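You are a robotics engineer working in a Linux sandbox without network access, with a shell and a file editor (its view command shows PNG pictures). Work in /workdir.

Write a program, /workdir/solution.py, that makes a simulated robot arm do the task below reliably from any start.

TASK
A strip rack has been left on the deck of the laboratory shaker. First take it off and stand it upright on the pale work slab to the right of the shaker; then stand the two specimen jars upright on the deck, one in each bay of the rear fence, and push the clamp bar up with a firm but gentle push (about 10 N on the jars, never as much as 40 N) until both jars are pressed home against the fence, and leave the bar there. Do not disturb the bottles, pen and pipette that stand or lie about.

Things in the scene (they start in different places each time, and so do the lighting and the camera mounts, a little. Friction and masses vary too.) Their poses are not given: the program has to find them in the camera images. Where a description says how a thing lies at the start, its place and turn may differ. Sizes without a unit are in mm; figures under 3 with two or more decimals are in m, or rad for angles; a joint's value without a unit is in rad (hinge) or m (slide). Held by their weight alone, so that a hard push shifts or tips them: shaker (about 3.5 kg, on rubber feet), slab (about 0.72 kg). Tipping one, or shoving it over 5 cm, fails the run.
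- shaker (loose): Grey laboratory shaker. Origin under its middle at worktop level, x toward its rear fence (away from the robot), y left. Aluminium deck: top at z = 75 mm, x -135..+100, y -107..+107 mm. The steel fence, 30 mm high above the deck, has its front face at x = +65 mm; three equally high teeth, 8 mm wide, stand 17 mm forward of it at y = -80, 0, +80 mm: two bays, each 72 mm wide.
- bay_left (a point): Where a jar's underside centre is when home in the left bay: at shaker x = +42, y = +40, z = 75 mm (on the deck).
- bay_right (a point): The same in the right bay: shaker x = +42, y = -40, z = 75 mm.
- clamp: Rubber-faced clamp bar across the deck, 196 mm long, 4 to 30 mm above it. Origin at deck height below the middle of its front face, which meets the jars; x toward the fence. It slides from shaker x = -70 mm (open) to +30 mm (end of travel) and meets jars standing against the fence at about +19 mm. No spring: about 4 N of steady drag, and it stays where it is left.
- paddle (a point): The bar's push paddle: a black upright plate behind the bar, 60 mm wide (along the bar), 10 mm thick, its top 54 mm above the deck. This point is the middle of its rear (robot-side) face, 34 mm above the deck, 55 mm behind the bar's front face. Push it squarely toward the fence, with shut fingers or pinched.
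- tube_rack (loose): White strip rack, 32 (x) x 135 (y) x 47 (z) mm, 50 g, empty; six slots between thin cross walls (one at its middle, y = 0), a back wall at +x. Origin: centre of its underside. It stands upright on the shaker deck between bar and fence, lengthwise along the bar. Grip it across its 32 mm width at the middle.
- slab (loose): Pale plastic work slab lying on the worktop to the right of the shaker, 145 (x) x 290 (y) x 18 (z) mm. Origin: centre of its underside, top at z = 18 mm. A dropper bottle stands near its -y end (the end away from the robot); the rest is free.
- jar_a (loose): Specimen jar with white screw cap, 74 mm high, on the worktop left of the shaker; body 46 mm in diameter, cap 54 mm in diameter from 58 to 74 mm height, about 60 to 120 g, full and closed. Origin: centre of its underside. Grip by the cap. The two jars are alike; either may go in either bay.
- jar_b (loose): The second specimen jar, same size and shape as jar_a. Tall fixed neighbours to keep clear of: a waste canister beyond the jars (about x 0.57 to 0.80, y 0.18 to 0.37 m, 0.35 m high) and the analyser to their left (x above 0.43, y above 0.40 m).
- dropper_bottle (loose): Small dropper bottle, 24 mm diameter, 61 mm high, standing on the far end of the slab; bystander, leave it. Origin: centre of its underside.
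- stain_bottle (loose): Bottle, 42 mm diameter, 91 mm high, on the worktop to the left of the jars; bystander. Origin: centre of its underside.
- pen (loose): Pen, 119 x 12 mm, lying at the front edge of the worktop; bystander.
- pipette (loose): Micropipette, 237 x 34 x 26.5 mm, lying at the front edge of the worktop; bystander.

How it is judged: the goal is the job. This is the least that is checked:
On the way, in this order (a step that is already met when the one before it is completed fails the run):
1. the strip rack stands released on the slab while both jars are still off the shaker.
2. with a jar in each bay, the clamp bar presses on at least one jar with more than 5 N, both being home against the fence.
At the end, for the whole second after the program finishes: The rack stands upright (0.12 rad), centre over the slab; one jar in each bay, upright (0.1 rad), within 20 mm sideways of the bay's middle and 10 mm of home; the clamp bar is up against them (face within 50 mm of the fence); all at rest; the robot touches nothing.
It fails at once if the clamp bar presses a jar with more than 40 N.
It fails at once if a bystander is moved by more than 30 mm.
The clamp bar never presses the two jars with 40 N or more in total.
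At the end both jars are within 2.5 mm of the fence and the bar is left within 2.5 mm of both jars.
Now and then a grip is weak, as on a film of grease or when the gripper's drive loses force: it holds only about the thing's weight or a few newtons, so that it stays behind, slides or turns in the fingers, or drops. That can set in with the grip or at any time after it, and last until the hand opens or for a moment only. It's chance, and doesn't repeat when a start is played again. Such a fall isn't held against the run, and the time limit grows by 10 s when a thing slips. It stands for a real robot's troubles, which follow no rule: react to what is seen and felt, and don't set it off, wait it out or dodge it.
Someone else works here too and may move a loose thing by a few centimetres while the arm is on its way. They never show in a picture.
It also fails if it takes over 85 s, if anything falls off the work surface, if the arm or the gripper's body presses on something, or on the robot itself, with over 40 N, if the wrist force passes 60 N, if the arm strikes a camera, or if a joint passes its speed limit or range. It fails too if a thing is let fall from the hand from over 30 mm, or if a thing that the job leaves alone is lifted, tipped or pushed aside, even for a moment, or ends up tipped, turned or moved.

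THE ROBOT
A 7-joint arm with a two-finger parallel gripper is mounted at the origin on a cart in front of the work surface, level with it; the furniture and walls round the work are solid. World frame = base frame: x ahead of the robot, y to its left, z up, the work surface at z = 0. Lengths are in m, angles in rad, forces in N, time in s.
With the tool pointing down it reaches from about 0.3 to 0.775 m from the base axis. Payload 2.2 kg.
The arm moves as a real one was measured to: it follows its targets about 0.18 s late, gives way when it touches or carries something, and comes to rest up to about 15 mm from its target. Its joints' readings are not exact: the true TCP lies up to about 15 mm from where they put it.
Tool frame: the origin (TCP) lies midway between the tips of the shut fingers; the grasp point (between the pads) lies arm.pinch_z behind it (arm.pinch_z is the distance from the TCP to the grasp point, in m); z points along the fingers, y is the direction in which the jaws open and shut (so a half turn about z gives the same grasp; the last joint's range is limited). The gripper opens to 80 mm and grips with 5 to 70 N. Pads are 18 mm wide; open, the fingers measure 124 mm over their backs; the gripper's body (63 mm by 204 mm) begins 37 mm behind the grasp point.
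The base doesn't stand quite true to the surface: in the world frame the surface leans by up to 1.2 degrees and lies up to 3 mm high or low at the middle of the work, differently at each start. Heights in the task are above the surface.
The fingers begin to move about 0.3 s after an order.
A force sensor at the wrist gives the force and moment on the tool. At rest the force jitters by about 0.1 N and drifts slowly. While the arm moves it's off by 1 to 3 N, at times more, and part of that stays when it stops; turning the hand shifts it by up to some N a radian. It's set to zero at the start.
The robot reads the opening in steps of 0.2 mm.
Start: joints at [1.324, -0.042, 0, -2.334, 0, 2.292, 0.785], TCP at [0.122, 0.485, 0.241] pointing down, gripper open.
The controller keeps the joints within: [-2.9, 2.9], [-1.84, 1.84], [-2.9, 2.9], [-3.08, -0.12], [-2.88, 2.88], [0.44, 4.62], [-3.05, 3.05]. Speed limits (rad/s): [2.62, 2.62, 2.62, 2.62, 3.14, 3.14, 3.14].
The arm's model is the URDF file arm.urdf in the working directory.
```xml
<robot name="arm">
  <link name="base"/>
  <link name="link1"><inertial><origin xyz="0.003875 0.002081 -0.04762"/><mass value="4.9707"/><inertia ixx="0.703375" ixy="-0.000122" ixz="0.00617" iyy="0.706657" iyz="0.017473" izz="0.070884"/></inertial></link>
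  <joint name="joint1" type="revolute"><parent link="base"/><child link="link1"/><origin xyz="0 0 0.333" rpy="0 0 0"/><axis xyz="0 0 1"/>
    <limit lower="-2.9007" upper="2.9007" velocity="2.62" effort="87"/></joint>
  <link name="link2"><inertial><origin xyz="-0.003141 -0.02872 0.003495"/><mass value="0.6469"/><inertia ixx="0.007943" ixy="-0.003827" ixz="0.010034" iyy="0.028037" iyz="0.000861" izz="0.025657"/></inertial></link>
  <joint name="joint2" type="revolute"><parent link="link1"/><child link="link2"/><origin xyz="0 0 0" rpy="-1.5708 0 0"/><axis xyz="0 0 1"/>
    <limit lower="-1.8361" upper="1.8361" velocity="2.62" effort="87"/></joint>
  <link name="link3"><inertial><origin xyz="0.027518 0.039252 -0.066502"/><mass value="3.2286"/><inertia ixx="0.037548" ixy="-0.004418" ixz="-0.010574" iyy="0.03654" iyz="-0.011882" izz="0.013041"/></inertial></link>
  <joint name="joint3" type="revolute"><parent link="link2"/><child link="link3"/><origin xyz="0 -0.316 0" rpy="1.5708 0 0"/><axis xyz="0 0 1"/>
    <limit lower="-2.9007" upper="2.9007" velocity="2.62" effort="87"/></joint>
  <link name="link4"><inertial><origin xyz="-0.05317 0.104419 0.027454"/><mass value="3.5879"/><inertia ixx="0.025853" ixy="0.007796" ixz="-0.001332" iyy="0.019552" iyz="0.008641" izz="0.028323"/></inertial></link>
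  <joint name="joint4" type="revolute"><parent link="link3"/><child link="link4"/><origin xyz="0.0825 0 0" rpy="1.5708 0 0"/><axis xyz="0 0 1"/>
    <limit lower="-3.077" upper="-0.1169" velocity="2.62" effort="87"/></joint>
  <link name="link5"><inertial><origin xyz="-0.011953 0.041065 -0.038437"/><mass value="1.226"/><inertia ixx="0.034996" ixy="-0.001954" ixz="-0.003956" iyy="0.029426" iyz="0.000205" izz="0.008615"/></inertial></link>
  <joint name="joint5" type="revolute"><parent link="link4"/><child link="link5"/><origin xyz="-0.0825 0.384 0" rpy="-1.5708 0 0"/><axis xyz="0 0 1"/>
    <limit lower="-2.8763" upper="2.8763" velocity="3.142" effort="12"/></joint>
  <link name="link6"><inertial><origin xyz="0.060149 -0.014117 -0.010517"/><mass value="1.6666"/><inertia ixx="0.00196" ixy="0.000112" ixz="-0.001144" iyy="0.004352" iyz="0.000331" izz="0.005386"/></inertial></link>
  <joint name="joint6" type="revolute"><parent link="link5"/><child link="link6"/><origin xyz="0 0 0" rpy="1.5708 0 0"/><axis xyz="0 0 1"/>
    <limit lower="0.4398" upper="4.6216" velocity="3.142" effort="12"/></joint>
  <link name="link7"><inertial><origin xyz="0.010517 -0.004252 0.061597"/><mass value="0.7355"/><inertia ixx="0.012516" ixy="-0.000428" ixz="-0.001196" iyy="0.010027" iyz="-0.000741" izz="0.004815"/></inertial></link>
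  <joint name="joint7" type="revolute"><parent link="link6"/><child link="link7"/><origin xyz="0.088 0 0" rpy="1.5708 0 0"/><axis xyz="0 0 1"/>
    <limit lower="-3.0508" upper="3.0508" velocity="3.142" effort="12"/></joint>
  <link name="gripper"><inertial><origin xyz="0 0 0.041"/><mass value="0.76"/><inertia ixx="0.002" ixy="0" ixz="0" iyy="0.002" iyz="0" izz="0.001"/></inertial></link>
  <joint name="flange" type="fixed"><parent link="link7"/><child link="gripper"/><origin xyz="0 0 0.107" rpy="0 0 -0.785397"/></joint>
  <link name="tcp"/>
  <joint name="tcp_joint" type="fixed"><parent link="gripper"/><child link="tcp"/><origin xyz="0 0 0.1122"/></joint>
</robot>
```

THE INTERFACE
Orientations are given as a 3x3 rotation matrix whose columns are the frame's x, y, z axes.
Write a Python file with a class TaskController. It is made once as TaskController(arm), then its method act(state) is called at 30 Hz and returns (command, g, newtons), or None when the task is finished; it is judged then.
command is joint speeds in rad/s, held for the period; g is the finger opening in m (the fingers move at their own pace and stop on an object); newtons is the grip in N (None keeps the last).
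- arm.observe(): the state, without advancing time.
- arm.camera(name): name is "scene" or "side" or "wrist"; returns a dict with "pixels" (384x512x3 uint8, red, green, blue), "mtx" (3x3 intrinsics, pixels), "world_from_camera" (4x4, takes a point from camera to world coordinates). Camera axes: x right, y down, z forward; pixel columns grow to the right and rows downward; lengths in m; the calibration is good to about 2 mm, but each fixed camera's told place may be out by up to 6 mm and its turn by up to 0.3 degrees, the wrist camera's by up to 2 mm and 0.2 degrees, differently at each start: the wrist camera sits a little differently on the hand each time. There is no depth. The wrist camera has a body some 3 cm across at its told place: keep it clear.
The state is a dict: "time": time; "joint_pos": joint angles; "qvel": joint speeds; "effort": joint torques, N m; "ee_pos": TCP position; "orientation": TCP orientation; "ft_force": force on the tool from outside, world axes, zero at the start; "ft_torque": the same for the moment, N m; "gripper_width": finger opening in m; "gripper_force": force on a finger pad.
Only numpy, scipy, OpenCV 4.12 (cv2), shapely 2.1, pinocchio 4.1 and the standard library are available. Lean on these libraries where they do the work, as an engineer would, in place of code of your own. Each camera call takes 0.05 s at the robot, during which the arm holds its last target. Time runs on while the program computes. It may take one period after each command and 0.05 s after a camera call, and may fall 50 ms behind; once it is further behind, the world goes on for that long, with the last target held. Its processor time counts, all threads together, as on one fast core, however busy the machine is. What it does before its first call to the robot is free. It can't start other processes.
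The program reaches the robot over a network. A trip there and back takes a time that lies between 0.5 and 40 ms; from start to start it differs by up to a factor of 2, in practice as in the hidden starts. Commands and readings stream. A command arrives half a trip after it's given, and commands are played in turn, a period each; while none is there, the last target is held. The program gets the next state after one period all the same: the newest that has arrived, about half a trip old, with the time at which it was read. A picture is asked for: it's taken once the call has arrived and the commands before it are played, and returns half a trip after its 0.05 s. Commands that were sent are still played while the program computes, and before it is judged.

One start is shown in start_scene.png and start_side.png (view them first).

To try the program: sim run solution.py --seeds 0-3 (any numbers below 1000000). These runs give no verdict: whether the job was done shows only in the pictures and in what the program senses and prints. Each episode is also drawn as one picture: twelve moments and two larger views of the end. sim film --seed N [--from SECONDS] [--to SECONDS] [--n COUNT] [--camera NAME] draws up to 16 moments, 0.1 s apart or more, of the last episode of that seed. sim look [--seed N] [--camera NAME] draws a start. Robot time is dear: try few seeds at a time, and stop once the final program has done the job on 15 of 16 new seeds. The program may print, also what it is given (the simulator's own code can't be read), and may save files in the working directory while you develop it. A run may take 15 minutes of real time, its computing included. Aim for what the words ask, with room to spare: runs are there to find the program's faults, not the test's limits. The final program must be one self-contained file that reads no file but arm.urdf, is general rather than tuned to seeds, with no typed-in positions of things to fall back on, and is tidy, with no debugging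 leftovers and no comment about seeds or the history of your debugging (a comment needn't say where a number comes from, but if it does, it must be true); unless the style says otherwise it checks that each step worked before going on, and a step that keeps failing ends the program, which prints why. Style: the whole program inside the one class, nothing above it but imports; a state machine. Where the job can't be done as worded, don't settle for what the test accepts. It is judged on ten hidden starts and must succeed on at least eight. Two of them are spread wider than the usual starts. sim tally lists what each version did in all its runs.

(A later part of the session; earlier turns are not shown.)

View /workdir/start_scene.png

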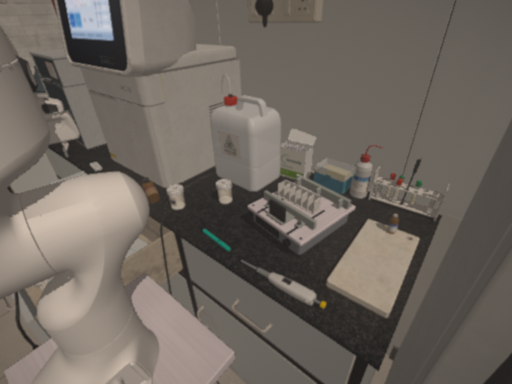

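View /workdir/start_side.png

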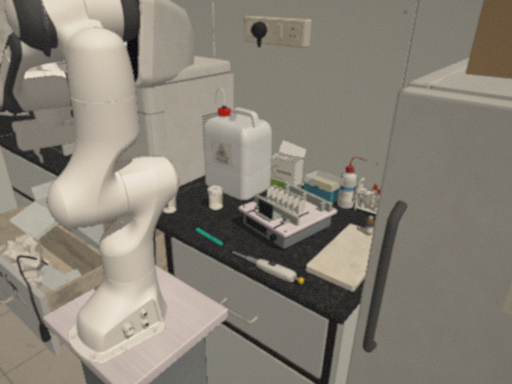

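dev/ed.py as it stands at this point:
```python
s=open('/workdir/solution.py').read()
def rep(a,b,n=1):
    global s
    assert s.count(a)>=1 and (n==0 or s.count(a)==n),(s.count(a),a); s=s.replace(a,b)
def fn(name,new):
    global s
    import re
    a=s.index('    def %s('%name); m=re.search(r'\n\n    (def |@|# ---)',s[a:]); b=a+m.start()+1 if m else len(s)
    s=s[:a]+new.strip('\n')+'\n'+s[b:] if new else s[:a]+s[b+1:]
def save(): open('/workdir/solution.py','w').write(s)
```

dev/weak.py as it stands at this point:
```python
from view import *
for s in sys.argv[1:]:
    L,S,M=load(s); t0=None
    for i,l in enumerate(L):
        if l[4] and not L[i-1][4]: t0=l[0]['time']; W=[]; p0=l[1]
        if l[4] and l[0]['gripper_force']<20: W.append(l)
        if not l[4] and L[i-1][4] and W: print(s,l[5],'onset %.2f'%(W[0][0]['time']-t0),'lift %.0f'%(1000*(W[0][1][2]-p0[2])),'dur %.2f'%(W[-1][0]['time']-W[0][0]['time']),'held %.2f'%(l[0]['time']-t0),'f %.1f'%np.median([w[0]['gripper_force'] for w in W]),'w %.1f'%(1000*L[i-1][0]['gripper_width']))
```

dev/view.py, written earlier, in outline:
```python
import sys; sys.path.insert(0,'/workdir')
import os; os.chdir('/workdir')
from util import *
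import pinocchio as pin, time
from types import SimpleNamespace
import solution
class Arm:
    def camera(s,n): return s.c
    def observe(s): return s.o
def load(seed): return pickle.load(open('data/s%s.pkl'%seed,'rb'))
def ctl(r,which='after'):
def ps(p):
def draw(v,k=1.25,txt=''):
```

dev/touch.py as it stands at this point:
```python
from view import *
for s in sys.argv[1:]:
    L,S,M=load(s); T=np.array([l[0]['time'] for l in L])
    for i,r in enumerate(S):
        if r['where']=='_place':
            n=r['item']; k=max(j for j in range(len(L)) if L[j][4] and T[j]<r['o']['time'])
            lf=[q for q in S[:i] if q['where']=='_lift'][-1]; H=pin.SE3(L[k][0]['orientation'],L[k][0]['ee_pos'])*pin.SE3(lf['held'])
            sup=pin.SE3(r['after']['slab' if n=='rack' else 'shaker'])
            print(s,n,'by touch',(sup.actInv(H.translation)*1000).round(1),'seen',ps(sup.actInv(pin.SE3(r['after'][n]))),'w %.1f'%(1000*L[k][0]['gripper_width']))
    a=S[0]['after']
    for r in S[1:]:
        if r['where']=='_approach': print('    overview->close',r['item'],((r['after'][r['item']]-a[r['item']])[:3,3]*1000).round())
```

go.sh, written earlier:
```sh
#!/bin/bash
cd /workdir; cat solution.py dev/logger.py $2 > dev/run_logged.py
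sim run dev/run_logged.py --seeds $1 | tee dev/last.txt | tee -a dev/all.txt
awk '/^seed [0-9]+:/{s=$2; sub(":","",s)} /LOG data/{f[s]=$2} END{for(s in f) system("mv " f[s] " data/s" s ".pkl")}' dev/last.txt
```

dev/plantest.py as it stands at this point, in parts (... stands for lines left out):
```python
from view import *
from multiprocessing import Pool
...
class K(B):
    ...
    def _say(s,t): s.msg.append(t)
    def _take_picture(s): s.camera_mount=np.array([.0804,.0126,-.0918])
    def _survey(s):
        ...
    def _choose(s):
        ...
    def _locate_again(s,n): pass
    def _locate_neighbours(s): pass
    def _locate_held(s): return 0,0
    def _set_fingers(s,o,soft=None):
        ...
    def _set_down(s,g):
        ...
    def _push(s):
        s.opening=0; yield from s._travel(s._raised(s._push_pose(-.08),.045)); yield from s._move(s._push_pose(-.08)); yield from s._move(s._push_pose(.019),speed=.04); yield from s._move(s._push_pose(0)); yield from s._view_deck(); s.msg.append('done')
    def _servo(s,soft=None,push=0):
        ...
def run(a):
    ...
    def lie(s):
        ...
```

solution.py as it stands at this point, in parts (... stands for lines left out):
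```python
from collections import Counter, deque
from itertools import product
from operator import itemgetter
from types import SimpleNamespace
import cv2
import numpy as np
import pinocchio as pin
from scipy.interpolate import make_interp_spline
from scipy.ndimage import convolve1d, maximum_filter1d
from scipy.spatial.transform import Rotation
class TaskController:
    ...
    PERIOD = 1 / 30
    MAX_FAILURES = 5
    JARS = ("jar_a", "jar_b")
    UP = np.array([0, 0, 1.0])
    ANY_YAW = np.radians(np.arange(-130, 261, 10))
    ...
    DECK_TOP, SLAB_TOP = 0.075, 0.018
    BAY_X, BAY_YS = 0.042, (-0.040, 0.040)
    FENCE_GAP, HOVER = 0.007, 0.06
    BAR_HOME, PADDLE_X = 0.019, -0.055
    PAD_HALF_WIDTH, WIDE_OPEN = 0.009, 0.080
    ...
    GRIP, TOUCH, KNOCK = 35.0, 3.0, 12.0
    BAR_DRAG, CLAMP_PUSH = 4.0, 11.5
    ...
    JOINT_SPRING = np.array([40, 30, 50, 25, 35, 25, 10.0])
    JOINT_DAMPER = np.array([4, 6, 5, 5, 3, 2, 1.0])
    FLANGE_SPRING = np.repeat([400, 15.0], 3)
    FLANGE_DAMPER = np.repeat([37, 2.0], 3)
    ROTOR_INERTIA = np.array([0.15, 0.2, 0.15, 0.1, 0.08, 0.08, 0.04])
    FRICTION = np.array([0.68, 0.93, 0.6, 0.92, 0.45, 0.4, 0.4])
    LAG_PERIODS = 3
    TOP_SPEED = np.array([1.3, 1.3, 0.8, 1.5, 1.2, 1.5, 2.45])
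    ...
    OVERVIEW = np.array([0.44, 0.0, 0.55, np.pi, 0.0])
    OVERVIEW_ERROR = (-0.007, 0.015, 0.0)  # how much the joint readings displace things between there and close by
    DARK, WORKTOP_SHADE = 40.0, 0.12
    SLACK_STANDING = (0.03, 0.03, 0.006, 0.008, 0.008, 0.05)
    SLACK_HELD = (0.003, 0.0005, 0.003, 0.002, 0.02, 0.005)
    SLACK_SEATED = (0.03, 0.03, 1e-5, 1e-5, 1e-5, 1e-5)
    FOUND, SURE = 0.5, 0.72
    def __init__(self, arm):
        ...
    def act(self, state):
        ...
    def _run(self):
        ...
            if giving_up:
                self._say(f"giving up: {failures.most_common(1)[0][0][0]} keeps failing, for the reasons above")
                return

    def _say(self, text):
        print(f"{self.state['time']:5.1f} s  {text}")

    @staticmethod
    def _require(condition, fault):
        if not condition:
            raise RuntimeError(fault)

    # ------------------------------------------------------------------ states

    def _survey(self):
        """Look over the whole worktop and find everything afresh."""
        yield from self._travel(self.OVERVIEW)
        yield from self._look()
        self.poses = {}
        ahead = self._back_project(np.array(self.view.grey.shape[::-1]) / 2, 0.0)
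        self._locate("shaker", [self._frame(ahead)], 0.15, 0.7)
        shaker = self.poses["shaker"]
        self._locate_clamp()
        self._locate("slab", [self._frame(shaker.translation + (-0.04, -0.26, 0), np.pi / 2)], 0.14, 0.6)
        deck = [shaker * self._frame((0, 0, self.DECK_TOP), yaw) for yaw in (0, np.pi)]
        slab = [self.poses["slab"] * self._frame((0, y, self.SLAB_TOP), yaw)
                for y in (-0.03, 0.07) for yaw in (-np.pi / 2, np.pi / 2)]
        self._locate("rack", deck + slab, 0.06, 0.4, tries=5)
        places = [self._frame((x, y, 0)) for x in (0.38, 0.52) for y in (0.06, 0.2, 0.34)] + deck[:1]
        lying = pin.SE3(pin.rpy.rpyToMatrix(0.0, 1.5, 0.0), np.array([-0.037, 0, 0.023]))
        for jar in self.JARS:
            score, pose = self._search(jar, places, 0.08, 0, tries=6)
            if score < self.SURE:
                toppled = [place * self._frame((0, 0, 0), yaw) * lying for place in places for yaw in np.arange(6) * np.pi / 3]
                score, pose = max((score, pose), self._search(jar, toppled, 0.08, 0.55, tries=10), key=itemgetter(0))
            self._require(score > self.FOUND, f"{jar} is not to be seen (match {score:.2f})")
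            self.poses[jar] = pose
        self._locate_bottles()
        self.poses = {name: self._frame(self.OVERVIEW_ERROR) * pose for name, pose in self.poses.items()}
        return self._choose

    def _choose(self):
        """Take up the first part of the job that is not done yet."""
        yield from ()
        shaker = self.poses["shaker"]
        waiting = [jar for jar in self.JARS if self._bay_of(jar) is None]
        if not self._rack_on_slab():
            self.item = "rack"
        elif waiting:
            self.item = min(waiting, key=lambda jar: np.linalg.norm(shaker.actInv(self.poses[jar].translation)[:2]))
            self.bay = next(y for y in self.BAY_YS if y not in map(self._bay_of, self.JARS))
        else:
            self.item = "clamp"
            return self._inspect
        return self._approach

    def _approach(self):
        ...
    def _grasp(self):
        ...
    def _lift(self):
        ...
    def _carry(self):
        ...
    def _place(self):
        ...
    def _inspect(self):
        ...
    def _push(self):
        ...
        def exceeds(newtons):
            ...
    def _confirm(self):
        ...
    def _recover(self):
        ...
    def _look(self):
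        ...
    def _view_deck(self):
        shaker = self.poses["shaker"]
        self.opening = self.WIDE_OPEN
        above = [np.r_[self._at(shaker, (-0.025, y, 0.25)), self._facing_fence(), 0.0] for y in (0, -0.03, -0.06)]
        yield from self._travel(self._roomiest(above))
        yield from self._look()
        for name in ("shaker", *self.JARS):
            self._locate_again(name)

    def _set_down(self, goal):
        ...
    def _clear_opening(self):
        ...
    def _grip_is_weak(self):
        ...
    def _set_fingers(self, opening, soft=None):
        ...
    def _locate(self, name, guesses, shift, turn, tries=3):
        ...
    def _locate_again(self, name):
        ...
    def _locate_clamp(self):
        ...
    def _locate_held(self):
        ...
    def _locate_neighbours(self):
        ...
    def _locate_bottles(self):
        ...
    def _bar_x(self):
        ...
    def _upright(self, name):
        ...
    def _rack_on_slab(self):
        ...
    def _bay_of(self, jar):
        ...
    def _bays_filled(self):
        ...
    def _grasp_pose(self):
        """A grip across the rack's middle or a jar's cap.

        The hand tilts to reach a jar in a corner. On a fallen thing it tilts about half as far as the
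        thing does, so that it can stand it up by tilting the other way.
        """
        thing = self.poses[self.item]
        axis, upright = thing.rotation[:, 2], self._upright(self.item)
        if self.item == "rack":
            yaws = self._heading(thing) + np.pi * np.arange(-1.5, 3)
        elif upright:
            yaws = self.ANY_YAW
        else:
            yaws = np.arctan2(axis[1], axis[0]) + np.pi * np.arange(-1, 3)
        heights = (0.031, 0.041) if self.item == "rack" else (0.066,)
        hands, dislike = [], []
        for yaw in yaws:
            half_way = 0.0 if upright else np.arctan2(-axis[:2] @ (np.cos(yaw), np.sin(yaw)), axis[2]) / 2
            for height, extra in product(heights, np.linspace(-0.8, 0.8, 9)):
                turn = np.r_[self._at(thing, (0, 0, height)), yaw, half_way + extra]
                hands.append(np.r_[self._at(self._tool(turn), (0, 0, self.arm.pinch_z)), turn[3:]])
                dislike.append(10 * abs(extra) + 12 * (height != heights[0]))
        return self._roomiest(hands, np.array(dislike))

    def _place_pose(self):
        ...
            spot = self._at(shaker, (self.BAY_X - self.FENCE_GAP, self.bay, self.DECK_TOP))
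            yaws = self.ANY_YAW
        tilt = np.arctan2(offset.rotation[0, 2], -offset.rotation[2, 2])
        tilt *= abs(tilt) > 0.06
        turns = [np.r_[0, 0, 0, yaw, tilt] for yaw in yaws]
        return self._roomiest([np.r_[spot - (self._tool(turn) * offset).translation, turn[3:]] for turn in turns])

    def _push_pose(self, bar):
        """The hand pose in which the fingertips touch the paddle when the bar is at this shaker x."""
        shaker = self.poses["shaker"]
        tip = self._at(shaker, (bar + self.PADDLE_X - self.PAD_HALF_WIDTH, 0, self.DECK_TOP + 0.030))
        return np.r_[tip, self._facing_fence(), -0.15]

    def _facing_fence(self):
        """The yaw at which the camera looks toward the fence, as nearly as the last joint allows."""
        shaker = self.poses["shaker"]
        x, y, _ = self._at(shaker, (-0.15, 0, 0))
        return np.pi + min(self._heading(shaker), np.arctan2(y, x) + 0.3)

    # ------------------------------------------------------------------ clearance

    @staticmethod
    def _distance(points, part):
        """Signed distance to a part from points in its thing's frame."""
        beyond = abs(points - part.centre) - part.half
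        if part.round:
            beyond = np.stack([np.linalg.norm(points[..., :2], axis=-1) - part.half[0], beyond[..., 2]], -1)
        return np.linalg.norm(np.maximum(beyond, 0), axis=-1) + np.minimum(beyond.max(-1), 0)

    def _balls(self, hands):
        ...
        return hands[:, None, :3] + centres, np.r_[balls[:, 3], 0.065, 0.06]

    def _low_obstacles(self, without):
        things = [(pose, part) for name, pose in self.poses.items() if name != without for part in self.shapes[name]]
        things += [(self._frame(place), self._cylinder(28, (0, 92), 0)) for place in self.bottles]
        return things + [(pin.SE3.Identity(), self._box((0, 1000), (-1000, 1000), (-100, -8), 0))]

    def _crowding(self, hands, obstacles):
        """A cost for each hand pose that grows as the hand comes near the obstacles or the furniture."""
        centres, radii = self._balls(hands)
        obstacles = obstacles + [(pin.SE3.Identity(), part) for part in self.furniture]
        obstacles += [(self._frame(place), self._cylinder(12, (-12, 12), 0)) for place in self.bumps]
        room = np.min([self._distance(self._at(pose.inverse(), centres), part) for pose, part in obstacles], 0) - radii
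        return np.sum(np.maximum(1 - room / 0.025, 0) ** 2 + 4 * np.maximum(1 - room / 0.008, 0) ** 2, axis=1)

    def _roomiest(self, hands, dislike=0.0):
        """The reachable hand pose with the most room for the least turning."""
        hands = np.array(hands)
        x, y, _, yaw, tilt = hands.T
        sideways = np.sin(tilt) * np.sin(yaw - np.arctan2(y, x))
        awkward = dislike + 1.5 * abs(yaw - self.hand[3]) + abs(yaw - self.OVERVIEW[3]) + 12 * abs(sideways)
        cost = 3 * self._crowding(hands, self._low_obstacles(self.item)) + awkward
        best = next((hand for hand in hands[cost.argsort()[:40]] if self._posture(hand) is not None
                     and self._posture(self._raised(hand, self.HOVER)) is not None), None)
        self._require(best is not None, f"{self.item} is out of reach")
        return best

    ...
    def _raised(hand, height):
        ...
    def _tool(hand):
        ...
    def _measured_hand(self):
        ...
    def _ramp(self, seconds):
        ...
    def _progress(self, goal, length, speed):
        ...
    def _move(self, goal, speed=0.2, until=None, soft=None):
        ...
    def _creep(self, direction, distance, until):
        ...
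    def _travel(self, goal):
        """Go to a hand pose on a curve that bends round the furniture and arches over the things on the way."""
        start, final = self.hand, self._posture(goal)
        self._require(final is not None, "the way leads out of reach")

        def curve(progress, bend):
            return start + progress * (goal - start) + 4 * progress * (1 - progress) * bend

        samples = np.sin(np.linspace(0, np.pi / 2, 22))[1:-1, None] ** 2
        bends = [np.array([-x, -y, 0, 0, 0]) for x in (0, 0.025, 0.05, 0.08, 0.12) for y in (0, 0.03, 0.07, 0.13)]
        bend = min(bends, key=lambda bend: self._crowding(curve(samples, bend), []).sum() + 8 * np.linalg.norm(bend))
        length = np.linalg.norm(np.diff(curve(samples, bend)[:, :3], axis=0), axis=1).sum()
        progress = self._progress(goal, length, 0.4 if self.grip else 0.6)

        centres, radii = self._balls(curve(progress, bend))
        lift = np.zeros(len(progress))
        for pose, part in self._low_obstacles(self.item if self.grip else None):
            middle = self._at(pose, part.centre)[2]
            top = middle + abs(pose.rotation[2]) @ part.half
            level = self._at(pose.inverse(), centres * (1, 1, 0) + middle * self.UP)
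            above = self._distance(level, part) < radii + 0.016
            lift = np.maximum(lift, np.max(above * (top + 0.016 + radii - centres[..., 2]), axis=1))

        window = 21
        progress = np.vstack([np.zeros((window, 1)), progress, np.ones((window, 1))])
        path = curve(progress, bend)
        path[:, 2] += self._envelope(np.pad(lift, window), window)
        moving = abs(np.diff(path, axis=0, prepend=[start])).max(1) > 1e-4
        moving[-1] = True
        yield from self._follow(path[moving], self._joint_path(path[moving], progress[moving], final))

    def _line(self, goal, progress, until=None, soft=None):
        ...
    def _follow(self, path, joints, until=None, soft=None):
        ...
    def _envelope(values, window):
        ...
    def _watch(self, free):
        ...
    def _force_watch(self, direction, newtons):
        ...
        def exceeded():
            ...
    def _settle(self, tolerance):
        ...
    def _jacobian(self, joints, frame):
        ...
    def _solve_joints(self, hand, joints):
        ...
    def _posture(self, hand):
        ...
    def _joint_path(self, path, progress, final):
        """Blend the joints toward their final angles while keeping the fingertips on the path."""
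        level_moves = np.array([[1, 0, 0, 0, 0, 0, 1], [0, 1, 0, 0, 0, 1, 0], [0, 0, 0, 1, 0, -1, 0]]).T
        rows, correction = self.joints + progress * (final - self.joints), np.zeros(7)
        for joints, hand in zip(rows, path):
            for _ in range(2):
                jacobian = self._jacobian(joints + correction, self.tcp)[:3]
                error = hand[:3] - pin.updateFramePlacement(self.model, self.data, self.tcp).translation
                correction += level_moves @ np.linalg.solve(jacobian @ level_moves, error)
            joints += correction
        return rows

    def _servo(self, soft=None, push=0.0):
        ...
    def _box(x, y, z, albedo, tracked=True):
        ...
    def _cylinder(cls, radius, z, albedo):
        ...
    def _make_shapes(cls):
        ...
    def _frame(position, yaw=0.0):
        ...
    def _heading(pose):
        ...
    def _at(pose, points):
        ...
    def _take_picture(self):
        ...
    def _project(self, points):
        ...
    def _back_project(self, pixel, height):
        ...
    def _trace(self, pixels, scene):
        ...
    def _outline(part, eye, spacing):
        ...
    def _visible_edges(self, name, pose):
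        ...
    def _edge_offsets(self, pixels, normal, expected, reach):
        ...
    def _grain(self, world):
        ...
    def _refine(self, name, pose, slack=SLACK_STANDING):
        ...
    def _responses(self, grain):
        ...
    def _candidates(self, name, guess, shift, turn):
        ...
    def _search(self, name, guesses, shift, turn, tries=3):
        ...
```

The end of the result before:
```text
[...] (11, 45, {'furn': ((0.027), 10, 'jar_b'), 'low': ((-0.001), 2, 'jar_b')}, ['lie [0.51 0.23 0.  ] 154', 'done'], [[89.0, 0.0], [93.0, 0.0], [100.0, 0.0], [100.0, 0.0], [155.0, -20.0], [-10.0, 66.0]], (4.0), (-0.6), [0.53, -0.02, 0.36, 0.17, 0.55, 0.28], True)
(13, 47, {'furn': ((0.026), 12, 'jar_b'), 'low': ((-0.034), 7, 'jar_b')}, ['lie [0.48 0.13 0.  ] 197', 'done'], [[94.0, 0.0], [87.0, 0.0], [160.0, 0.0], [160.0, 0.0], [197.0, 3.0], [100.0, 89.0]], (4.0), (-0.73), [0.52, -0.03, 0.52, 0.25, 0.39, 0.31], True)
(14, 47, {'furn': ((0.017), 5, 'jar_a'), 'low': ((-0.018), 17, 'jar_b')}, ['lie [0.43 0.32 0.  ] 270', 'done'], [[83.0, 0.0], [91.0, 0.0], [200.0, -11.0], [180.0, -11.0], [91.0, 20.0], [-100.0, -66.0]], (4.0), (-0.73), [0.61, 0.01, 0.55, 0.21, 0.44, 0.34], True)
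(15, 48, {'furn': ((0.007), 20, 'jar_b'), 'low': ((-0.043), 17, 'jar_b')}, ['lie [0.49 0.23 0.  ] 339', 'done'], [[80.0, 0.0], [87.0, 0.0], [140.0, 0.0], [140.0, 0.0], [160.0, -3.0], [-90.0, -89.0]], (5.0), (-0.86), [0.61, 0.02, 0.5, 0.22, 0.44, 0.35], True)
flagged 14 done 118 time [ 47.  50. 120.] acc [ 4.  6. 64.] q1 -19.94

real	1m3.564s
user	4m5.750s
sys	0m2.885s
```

```bash
cd /workdir/dev; python3 - <<'E'
import ed
from ed import *
rep("dislike.append(10 * abs(extra) + 12 * (height != heights[0]))","""tilt_when_stood_up = abs(extra - half_way)
                dislike.append(10 * abs(extra) + 12 * (height != heights[0]) + 1000 * max(tilt_when_stood_up - 0.96, 0))""")
fn('_push_pose','''
    def _push_pose(self, bar):
        """The hand pose in which the fingertips touch the paddle when the bar is at this shaker x.

        The camera looks toward the fence and the tips lead a little, both as far as the joints allow.
        """
        shaker = self.poses["shaker"]
        tip = self._at(shaker, (bar + self.PADDLE_X - self.PAD_HALF_WIDTH, 0, self.DECK_TOP + 0.030))
        x, y, _ = self._at(shaker, (-0.15, 0, 0))
        yaw = np.pi + min(self._heading(shaker), np.arctan2(y, x) + 0.3)
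        return np.r_[tip, yaw, np.interp(np.hypot(x, y), (0.35, 0.42), (0.0, -0.15))]
''')
fn('_facing_fence','')
rep("self._facing_fence(), 0.0]","yaw, 0.0]")
rep('''        shaker = self.poses["shaker"]
        self.opening = self.WIDE_OPEN
        above''','''        shaker, yaw = self.poses["shaker"], self._push_pose(0.0)[3]
        self.opening = self.WIDE_OPEN
        above''')
rep('''        best = next((hand for hand in hands[cost.argsort()[:40]] if self._posture(hand) is not None
                     and self._posture(self._raised(hand, self.HOVER)) is not None), None)
        self._require(best is not None, f"{self.item} is out of reach")
        return best
''','''        for hand in hands[[i for i in cost.argsort()[:40] if room[i].min() > -0.012]]:
            if self._posture(hand) is not None and self._posture(self._raised(hand, self.HOVER)) is not None:
                return hand
        raise RuntimeError(f"the hand has no room to work on {self.item}")
''')
rep("        cost = 3 * self._crowding(hands, self._low_obstacles(self.item)) + awkward\n","        room = self._room(hands, self._low_obstacles(self.item))\n        cost = 3 * self._crowding(room) + awkward\n")
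rep("self._crowding(curve(samples, bend), []).sum()","self._crowding(self._room(curve(samples, bend), [])).sum()")
rep('''    def _crowding(self, hands, obstacles):
        """A cost for each hand pose that grows as the hand comes near the obstacles or the furniture."""''','''    def _room(self, hands, obstacles):
        """For each hand pose, how far each ball is from the obstacles, the furniture and earlier knocks."""''')
rep("        room = np.min([self._distance","        return np.min([self._distance")
rep("        return np.sum(np.maximum(1 - room","\n    @staticmethod\n    def _crowding(room):\n        return np.sum(np.maximum(1 - room")
rep('''            joints += correction
        return rows''','''            joints += correction
        self._require(np.all((rows > self.lowest - 0.03) & (rows < self.highest + 0.03)), "the way leads out of reach")
        return rows''')
save()
E
export OMP_NUM_THREADS=1; python3 plantest.py 1 120
```

```text
(0, 27, {'furn': ((0.051), 10, 'jar_a'), 'low': ((0.013), 2, 'rack')}, ['lie [0.48 0.2  0.  ] 338', 'approach failed: the hand has no room to work on jar_b', 'approach failed: the hand has no room to work on jar_b'], [[94.0, 0.0], [86.0, 0.0], [90.0, 0.0], [90.0, 0.0]], (4.0), (-0.43), [0.52, 0.02, 0.41, 0.17, 0.44, 0.32], False)
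(1, 18, {'furn': ((0.025), 17, 'rack'), 'low': ((0.002), 2, 'rack')}, ['lie [0.55 0.17 0.  ] 41', 'approach failed: the hand has no room to work on jar_b', 'approach failed: the hand has no room to work on jar_b'], [[85.0, 0.0], [89.0, 0.0]], (4.0), (-0.53), [0.56, 0.01, 0.38, 0.2, 0.51, 0.2], False)
(2, 49, {'furn': ((0.001), 10, 'jar_b'), 'low': ((-0.009), 17, 'jar_b')}, ['lie [0.51 0.31 0.  ] 323', 'done'], [[93.0, 0.0], [87.0, 0.0], [143.0, -3.0], [-80.0, -89.0], [-70.0, 0.0], [-70.0, 0.0]], (5.0), (-0.76), [0.56, 0.03, 0.38, 0.33, 0.49, 0.33], True)
(3, 48, {'furn': ((0.017), 4, 'jar_b'), 'low': ((-0.009), 9, 'jar_a')}, ['lie [0.42 0.12 0.  ] 308', 'done'], [[92.0, 0.0], [92.0, 0.0], [129.0, 32.0], [-120.0, -54.0], [-70.0, 0.0], [-70.0, 0.0]], (4.0), (-0.87), [0.64, -0.01, 0.42, 0.16, 0.49, 0.34], True)
(4, 49, {'furn': ((0.02), 17, 'clamp'), 'low': ((-0.003), 10, 'jar_b')}, ['lie [0.5  0.23 0.  ] 230', 'done'], [[104.0, 0.0], [93.0, 0.0], [100.0, 0.0], [100.0, 0.0], [51.0, 32.0], [-100.0, -54.0]], (4.0), (-0.55), [0.57, 0.01, 0.38, 0.27, 0.5, 0.35], True)
(5, 46, {'furn': ((0.017), 10, 'jar_a'), 'low': ((-0.002), 2, 'jar_a')}, ['lie [0.43 0.19 0.  ] 135', 'done'], [[75.0, 0.0], [92.0, 0.0], [160.0, 0.0], [160.0, 0.0], [135.0, -9.0], [-20.0, 77.0]], (4.0), (-0.44), [0.63, -0.04, 0.39, 0.21, 0.52, 0.25], True)
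(6, 47, {'furn': ((0.013), 17, 'jar_b'), 'low': ((-0.011), 10, 'jar_a')}, ['lie [0.46 0.22 0.  ] 157', 'done'], [[83.0, 0.0], [89.0, 0.0], [157.0, -9.0], [10.0, 77.0], [40.0, 0.0], [40.0, 0.0]], (4.0), (-0.47), [0.62, -0.02, 0.47, 0.21, 0.43, 0.34], True)
(7, 18, {'furn': ((0.065), 10, 'rack'), 'low': ((0.013), 0, 'rack')}, ['lie [0.5  0.14 0.  ] 304', 'approach failed: the hand has no room to work on jar_a', 'approach failed: the hand has no room to work on jar_a'], [[93.0, 0.0], [90.0, 0.0]], (4.0), (-0.39), [0.52, -0.02, 0.45, 0.19, 0.34, 0.18], False)
(8, 18, {'furn': ((0.065), 22, 'rack'), 'low': ((0.008), 0, 'rack')}, ['lie [0.51 0.11 0.  ] 34', 'approach failed: the hand has no room to work on jar_b', 'approach failed: the hand has no room to work on jar_b'], [[98.0, 0.0], [91.0, 0.0]], (3.0), (-0.51), [0.54, -0.06, 0.47, 0.28, 0.54, 0.17], False)
(9, 47, {'furn': ((0.011), 17, 'jar_b'), 'low': ((-0.01), 4, 'jar_a')}, ['lie [0.53 0.17 0.  ] 201', 'done'], [[95.0, 0.0], [92.0, 0.0], [201.0, -9.0], [20.0, 77.0], [50.0, 0.0], [60.0, 0.0]], (5.0), (-1.0), [0.61, -0.02, 0.54, 0.21, 0.5, 0.33], True)
(10, 46, {'furn': ((0.023), 16, 'jar_b'), 'low': ((-0.0), 2, 'jar_a')}, ['lie [0.4  0.15 0.  ] 206', 'done'], [[82.0, 0.0], [91.0, 0.0], [170.0, 0.0], [170.0, 0.0], [207.0, -20.0], [-20.0, 66.0]], (4.0), (-0.47), [0.59, -0.04, 0.37, 0.19, 0.53, 0.27], True)
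(11, 45, {'furn': ((0.027), 10, 'jar_b'), 'low': ((-0.001), 2, 'jar_b')}, ['lie [0.51 0.23 0.  ] 154', 'done'], [[89.0, 0.0], [93.0, 0.0], [100.0, 0.0], [100.0, 0.0], [155.0, -20.0], [-10.0, 66.0]], (4.0), (-0.6), [0.53, -0.02, 0.36, 0.17, 0.55, 0.28], True)
(13, 28, {'furn': ((0.027), 10, 'jar_a'), 'low': ((0.014), 2, 'rack')}, ['lie [0.48 0.13 0.  ] 197', 'approach failed: the hand has no room to work on jar_b', 'approach failed: the hand has no room to work on jar_b'], [[94.0, 0.0], [87.0, 0.0], [160.0, 0.0], [160.0, 0.0]], (4.0), (-0.47), [0.52, -0.03, 0.52, 0.25, 0.39, 0.31], False)
(14, 67, {'furn': ((0.017), 5, 'jar_a'), 'low': ((0.008), 4, 'jar_a')}, ['lie [0.43 0.32 0.  ] 270', 'carry failed: the hand has no room to work on jar_b', 'carry failed: the hand has no room to work on jar_b'], [[83.0, 0.0], [91.0, 0.0], [200.0, -11.0], [180.0, -11.0], [91.0, 20.0], [91.0, 20.0], [91.0, 20.0], [91.0, 20.0], [91.0, 20.0], [91.0, 20.0], [91.0, 20.0], [91.0, 20.0], [91.0, 20.0], [91.0, 20.0]], (4.0), (-0.5), [0.61, 0.01, 0.55, 0.21, 0.44, 0.34], False)
flagged 14 done 81 time [46. 49. 71.] acc [4. 6. 8.] q1 -1.0
```

```bash
cd /workdir/dev; ./go.sh 5,14,15,16,20,38,40,52 | grep -v -e LOG -e drawn
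```

```text
seed 5: ran (49.61 s, 1.56 s of it while the program computed)
  peaks (forces smoothed over 0.04 s; joint_speed as a share of its limit): {'wrist_N': 15.78, 'joint_speed': 0.73}
  printed:
     14.2 s  rack placed
     24.6 s  jar_a placed
     37.1 s  jar_b placed
     46.3 s  bar pressed with 11.2 N beyond its drag of 4.4 N
     48.1 s  done: both jars stand in their bays, the bar is 0.7 mm from home
seed 14: ran (49.85 s, 1.54 s of it while the program computed)
  peaks (forces smoothed over 0.04 s; joint_speed as a share of its limit): {'wrist_N': 15.76, 'joint_speed': 0.73}
  printed:
     13.7 s  rack placed
     25.9 s  jar_b placed
     37.9 s  jar_a placed
     46.5 s  bar pressed with 11.2 N beyond its drag of 4.7 N
     48.3 s  done: both jars stand in their bays, the bar is 0.5 mm from home
seed 15: ran (50.14 s, 1.53 s of it while the program computed)
  peaks (forces smoothed over 0.04 s; joint_speed as a share of its limit): {'wrist_N': 15.65, 'joint_speed': 0.73}
  printed:
     14.1 s  rack placed
     26.2 s  jar_a placed
     38.2 s  jar_b placed
     46.9 s  bar pressed with 11.2 N beyond its drag of 4.5 N
     48.6 s  done: both jars stand in their bays, the bar is 0.6 mm from home
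seed 16: ran (48.43 s, 1.52 s of it while the program computed)
  peaks (forces smoothed over 0.04 s; joint_speed as a share of its limit): {'wrist_N': 15.52, 'joint_speed': 0.73}; upsets: ['jar_a was moved 20 mm at 15.3 s']
  printed:
     13.8 s  rack placed
     24.5 s  jar_b placed
     36.5 s  jar_a placed
     45.1 s  bar pressed with 11.1 N beyond its drag of 4.6 N
     46.9 s  done: both jars stand in their bays, the bar is 0.9 mm from home
seed 20: ran (55.24 s, 2.22 s of it while the program computed)
  peaks (forces smoothed over 0.04 s; joint_speed as a share of its limit): {'wrist_N': 15.51, 'joint_speed': 0.73}; upsets: ['jar_a was moved 26 mm at 15.7 s']
  printed:
     14.3 s  rack placed
     26.6 s  jar_a placed
     30.9 s  lift failed: the grip on jar_b went weak
     30.9 s  (dev) weak grip felt
     41.3 s  (dev) weak grip felt
     43.3 s  jar_b placed
     51.9 s  bar pressed with 11.3 N beyond its drag of 4.6 N
     53.7 s  done: both jars stand in their bays, the bar is 0.6 mm from home
seed 38: ran (49.49 s, 2.1 s of it while the program computed)
  peaks (forces smoothed over 0.04 s; joint_speed as a share of its limit): {'wrist_N': 15.52, 'joint_speed': 0.73}; upsets: ['jar_a was moved 34 mm at 5.6 s']
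  printed:
     14.6 s  rack placed
     25.9 s  jar_b placed
     36.6 s  jar_a placed
     46.1 s  bar pressed with 11.1 N beyond its drag of 4.5 N
     47.9 s  done: both jars stand in their bays, the bar is 0.7 mm from home
seed 40: ran (46.5 s, 1.5 s of it while the program computed)
  peaks (forces smoothed over 0.04 s; joint_speed as a share of its limit): {'wrist_N': 15.39, 'joint_speed': 0.73}
  printed:
     13.4 s  rack placed
     24.0 s  jar_b placed
     34.5 s  jar_a placed
     43.2 s  bar pressed with 11.1 N beyond its drag of 4.3 N
     45.0 s  done: both jars stand in their bays, the bar is 0.6 mm from home
seed 52: ran (56.15 s, 2.05 s of it while the program computed)
  peaks (forces smoothed over 0.04 s; joint_speed as a share of its limit): {'wrist_N': 15.62, 'joint_speed': 0.73}
  printed:
     15.3 s  place failed: rack does not stand in its place
     31.0 s  jar_a placed
     44.0 s  jar_b placed
     52.7 s  bar pressed with 11.2 N beyond its drag of 4.4 N
     54.5 s  done: both jars stand in their bays, the bar is 0.5 mm from home
8 run
```

```bash
cd /workdir/dev; python3 weak.py 20; cat > scan.py <<'E'
from view import *
import collections
sc=collections.defaultdict(list)
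for s in sys.argv[1:]:
    L,S,M=load(s); o=collections.defaultdict(float)
    for i in range(3,len(L)):
        l=L[i]; k='push' if l[3].startswith('_push') and 'travel' not in l[3] else 'down' if 'set_down' in l[3] else 'grasp' if '_grasp' in l[3] else 'free'
        o[k]=max(o[k],round(float(np.linalg.norm(l[0]['ft_force']+L[i-1][0]['ft_force'])/2),1))
        if k=='free': o['err']=max(o['err'],round(1000*float(np.linalg.norm(l[0]['ee_pos']-L[i-3][1][:3]))))
    print(s,dict(o))
    for r in S:
        for n in set(f[0] for f in r['fits']):
            if r['where']!='_approach' or n in(r['item'],'shaker'): sc[r['where'],n[:4]].append((round(float(max(f[1] for f in r['fits'] if f[0]==n)),2),s))
for k in sorted(sc): print(k,sorted(sc[k])[:3],sorted(sc[k])[len(sc[k])//2][0])
E
python3 scan.py 5 9 10 11 12 13 14 15 16 20 38 40 52; python3 touch.py 5 14 15 16 20 38 40 52 | grep -v overv;  python3 view.py 52 "range(9)" | head -30
```

View /workdir/pics/o.png

```text
20 jar_b onset 0.10 lift 2 dur 1.37 held 1.50 f 5.5 w 52.6
20 jar_b onset 4.33 lift 87 dur 0.17 held 4.86 f 6.4 w 51.8
5 {'free': 4.6, 'err': 6, 'grasp': 2.0, 'down': 2.9, 'push': 16.2}
9 {'free': 3.8, 'err': 6, 'grasp': 1.7, 'down': 2.8, 'push': 15.9}
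10 {'free': 4.0, 'err': 6, 'grasp': 1.7, 'down': 5.7, 'push': 15.6}
11 {'free': 4.0, 'err': 6, 'grasp': 1.9, 'down': 4.1, 'push': 15.7}
12 {'free': 4.0, 'err': 6, 'grasp': 1.9, 'down': 4.3, 'push': 16.1}
13 {'free': 4.3, 'err': 5, 'grasp': 2.3, 'down': 2.4, 'push': 15.3}
14 {'free': 3.5, 'err': 6, 'grasp': 1.4, 'down': 2.7, 'push': 15.6}
15 {'free': 4.4, 'err': 7, 'grasp': 2.1, 'down': 3.0, 'push': 15.8}
16 {'free': 3.3, 'err': 6, 'grasp': 1.7, 'down': 2.4, 'push': 15.3}
20 {'free': 4.4, 'err': 6, 'grasp': 2.3, 'down': 2.8, 'push': 15.9}
38 {'free': 3.9, 'err': 6, 'grasp': 1.5, 'down': 3.0, 'push': 15.5}
40 {'free': 3.7, 'err': 6, 'grasp': 1.4, 'down': 3.9, 'push': 15.7}
52 {'free': 4.8, 'err': 12, 'grasp': 1.7, 'down': 4.2, 'push': 15.6}
('_approach', 'jar_') [(0.7, '20'), (0.71, '14'), (0.72, '15')] 0.84
('_approach', 'rack') [(0.78, '11'), (0.84, '13'), (0.84, '13')] 0.9
('_approach', 'shak') [(0.88, '5'), (0.89, '11'), (0.89, '13')] 0.91
('_carry', 'jar_') [(0.52, '5'), (0.68, '13'), (0.75, '20')] 0.83
('_carry', 'rack') [(0.66, '11'), (0.74, '52'), (0.79, '20')] 0.94
('_carry', 'shak') [(0.72, '20'), (0.87, '14'), (0.87, '5')] 0.94
('_carry', 'slab') [(0.82, '11'), (0.86, '52'), (0.95, '14')] 0.96
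('_lift', 'jar_') [(0.72, '13'), (0.74, '11'), (0.74, '13')] 0.85
('_lift', 'rack') [(0.67, '20'), (0.7, '11'), (0.83, '14')] 0.89
('_place', 'jar_') [(0.64, '20'), (0.66, '20'), (0.71, '13')] 0.85
('_place', 'rack') [(0.8, '11'), (0.82, '13'), (0.85, '10')] 0.93
('_place', 'shak') [(0.76, '20'), (0.85, '5'), (0.89, '14')] 0.95
('_place', 'slab') [(0.86, '11'), (0.86, '52'), (0.95, '20')] 0.97
('_survey', 'clam') [(0.72, '38'), (0.74, '13'), (0.74, '13')] 0.8
('_survey', 'jar_') [(0.69, '38'), (0.71, '20'), (0.71, '20')] 0.84
('_survey', 'rack') [(0.58, '20'), (0.62, '52'), (0.65, '52')] 0.78
('_survey', 'shak') [(0.73, '20'), (0.79, '14'), (0.79, '40')] 0.82
('_survey', 'slab') [(0.81, '52'), (0.85, '52'), (0.86, '11')] 0.93
('_view_deck', 'clam') [(0.65, '13'), (0.66, '13'), (0.69, '20')] 0.75
('_view_deck', 'jar_') [(0.67, '9'), (0.69, '20'), (0.7, '9')] 0.8
('_view_deck', 'shak') [(0.79, '20'), (0.82, '13'), (0.83, '38')] 0.86
5 rack by touch [-2.7 29.3 16.4] seen [-1.4 29.  17. ] [ -0.5  -0.4 -89.9] w 30.5
5 jar_a by touch [ 34.7 -41.   74.2] seen [ 36.1 -39.3  76. ] [-0.6  0.4  4.5] w 52.6
5 jar_b by touch [36.8 39.7 76.8] seen [37.3 40.3 75.5] [ -1.8  -0.8 -86.3] w 52.1
14 rack by touch [-1.2 27.7 16.1] seen [-1.  27.2 16.2] [ -1.2  -0.3 -89.6] w 30.6
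14 jar_b by touch [ 35.1 -38.4  74.6] seen [ 36.6 -39.   74.4] [ -0.7   0.4 -10.9] w 52.3
14 jar_a by touch [34.1 41.7 73.5] seen [33.6 39.4 74.7] [ -2.    0.4 -81.5] w 52.3
15 rack by touch [-1.2 28.  17.4] seen [-1.2 29.5 17. ] [ -0.5  -1.4 -89.7] w 30.5
15 jar_a by touch [ 34.7 -37.8  75.3] seen [ 33.6 -41.1  75. ] [ 0.4  1.4 19.8] w 52.3
15 jar_b by touch [32.6 41.6 74.7] seen [32.6 38.7 75.9] [ 0.7  1.3 29.8] w 52.0
16 rack by touch [-1.6 28.7 16. ] seen [-1.3 28.9 16. ] [ -1.6  -0.1 -89.8] w 30.5
16 jar_b by touch [ 34.9 -40.6  73.8] seen [ 34.3 -40.   74.2] [ 0.   0.4 -9.4] w 52.1
16 jar_a by touch [35.7 39.7 73.8] seen [37.7 39.  73.4] [ 0.5 -0.9 -9.8] w 52.0
20 rack by touch [-1.6 28.5 15.6] seen [-1.2 27.5 16.1] [ -1.2  -1.2 -89.7] w 30.6
20 jar_a by touch [ 35.8 -37.8  75.2] seen [ 34.4 -42.6  73.9] [ -1.2   1.3 -45.2] w 52.8
20 jar_b by touch [34.  40.4 78.3] seen [38.  39.4 74.7] [  2.9   0.5 -16. ] w 51.8
38 rack by touch [-0.7 27.7 16.2] seen [-0.8 26.8 16.2] [ -1.2  -1.2 -89.7] w 30.6
38 jar_b by touch [ 34.  -37.4  75.3] seen [ 33.9 -38.7  74.8] [-0.4  1.5  7.6] w 52.8
38 jar_a by touch [35.  42.7 73.3] seen [35.5 42.  72. ] [1.  1.6 7.7] w 51.8
40 rack by touch [-1.7 29.3 16. ] seen [-2.1 29.3 16.2] [ -1.4   0.  -89.8] w 30.5
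40 jar_b by touch [ 35.4 -37.7  75.1] seen [ 37.4 -40.4  73.9] [-0.  -1.9  9.1] w 52.0
40 jar_a by touch [37.4 41.  72.7] seen [35.4 39.5 73.2] [ -0.7  -0.4 -30.9] w 52.3
52 rack by touch [-0.1 33.3 -7.2] seen [ 1.4 33.3 -6.4] [  0.6  -0.9 -89.5] w 30.5
52 jar_a by touch [ 36.4 -41.6  74.6] seen [ 37.  -42.7  74. ] [ 0.5 -0.9  7.3] w 52.3
52 jar_b by touch [33.6 40.1 75.4] seen [37.3 41.1 73.8] [  2.7  -0.6 -22.5] w 52.1
0 2.6 _survey None w=80.1 [439.2   0.4 548.9] [-180.    -0.1 -179.9]
     shaker [0.81] [637.6  12.3  10.9] [-0.5 -1.2 -8.2]
     clamp [0.93 0.86] [569.7  22.9  84.5] [-0.5 -1.2 -8.2]
     slab [0.85] [ 534.8 -219.7   26.2] [-0.2  0.4 92. ]
     rack [0.4  0.45 0.38 0.65 0.47] [632.1   3.2  85.1] [-0.5 -1.2 -9. ]
     jar_a [0.83 0.87] [467.6 242.6  -0.5] [ 0.  -0.4  0. ]
     jar_b [0.83] [465.1 325.7  -2.5] [ 0.  -0.3 -0. ]
1 4.8 _approach rack w=52.0 [631.7   4.  167.7] [180.   -0.   81.1]
     shaker [0.92 0.92] [638.2   8.8   3.9] [-0.5 -1.3 -7.2]
     rack [0.93 0.88 0.91 0.93 0.79] [633.3   1.4  77.3] [-0.6 -1.3 -8.9]
2 8.0 _lift rack w=30.5 [631.    1.9 116.7] [-179.9   -0.    81.1]
     rack [0.92] [632.2   3.6  95.7] [-0.6 -1.1 -8.9]
3 10.3 _carry rack w=30.5 [ 502.8 -222.2  104.4] [-179.9   -0.    92. ]
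     slab [0.37 0.86 0.8  0.78 0.86] [ 550.9 -228.1   24.4] [-0.3  0.8 93.6]
     rack [0.74 0.74 0.39 0.57 0.59 0.45 0.52 0.57 0.46 0.57] [ 503.5 -219.5   82.8] [ 0.2 -1.2  2.1]
4 15.4 _place rack w=50.4 [ 518.8 -231.9   98.6] [-180.    -0.    93.6]
     slab [0.86 0.86 0.82 0.86 0.72] [ 553.9 -230.2   25.6] [-0.3  0.8 93.6]
     rack [0.91 0.64 0.73 0.79 0.79] [ 520.6 -231.    19.1] [-0.2 -1.2  4.1]
5 19.0 _survey rack w=80.1 [439.   -0.1 549.2] [-179.9   -0.1  180. ]
     shaker [0.84] [637.6  12.3  10.8] [-0.5 -1.2 -8.2]
     clamp [0.93 0.86] [569.7  22.8  84.4] [-0.5 -1.2 -8.2]
     slab [0.81] [ 534.8 -219.8   25.9] [-0.2  0.4 92. ]
     rack [0.62 0.62 0.51 0.31 0.58] [ 517.3 -221.7   39.3] [-0.4 -0.3  3.3]
     jar_a [0.85 0.86] [467.3 242.4  -0. ] [ 0.1 -0.3  0. ]
     jar_b [0.85] [465.1 325.7  -2.7] [-0.  -0.4 -0. ]
6 21.0 _approach jar_a w=80.1 [466.6 242.  117.8] [180.    0.  140.1]
     jar_a [0.85 0.84 0.84] [467.2 246.8   3.7] [ 0.3 -1.3  0. ]
     jar_b [0.8] [462.  329.5   3.9] [ 0.2 -0.8  0.1]
7 24.0 _lift jar_a w=52.3 [464.1 245.9  78. ] [180.   0. 140.]
     jar_a [0.88] [464.2 246.8  21.1] [-0.7 -2.2  0.1]
```

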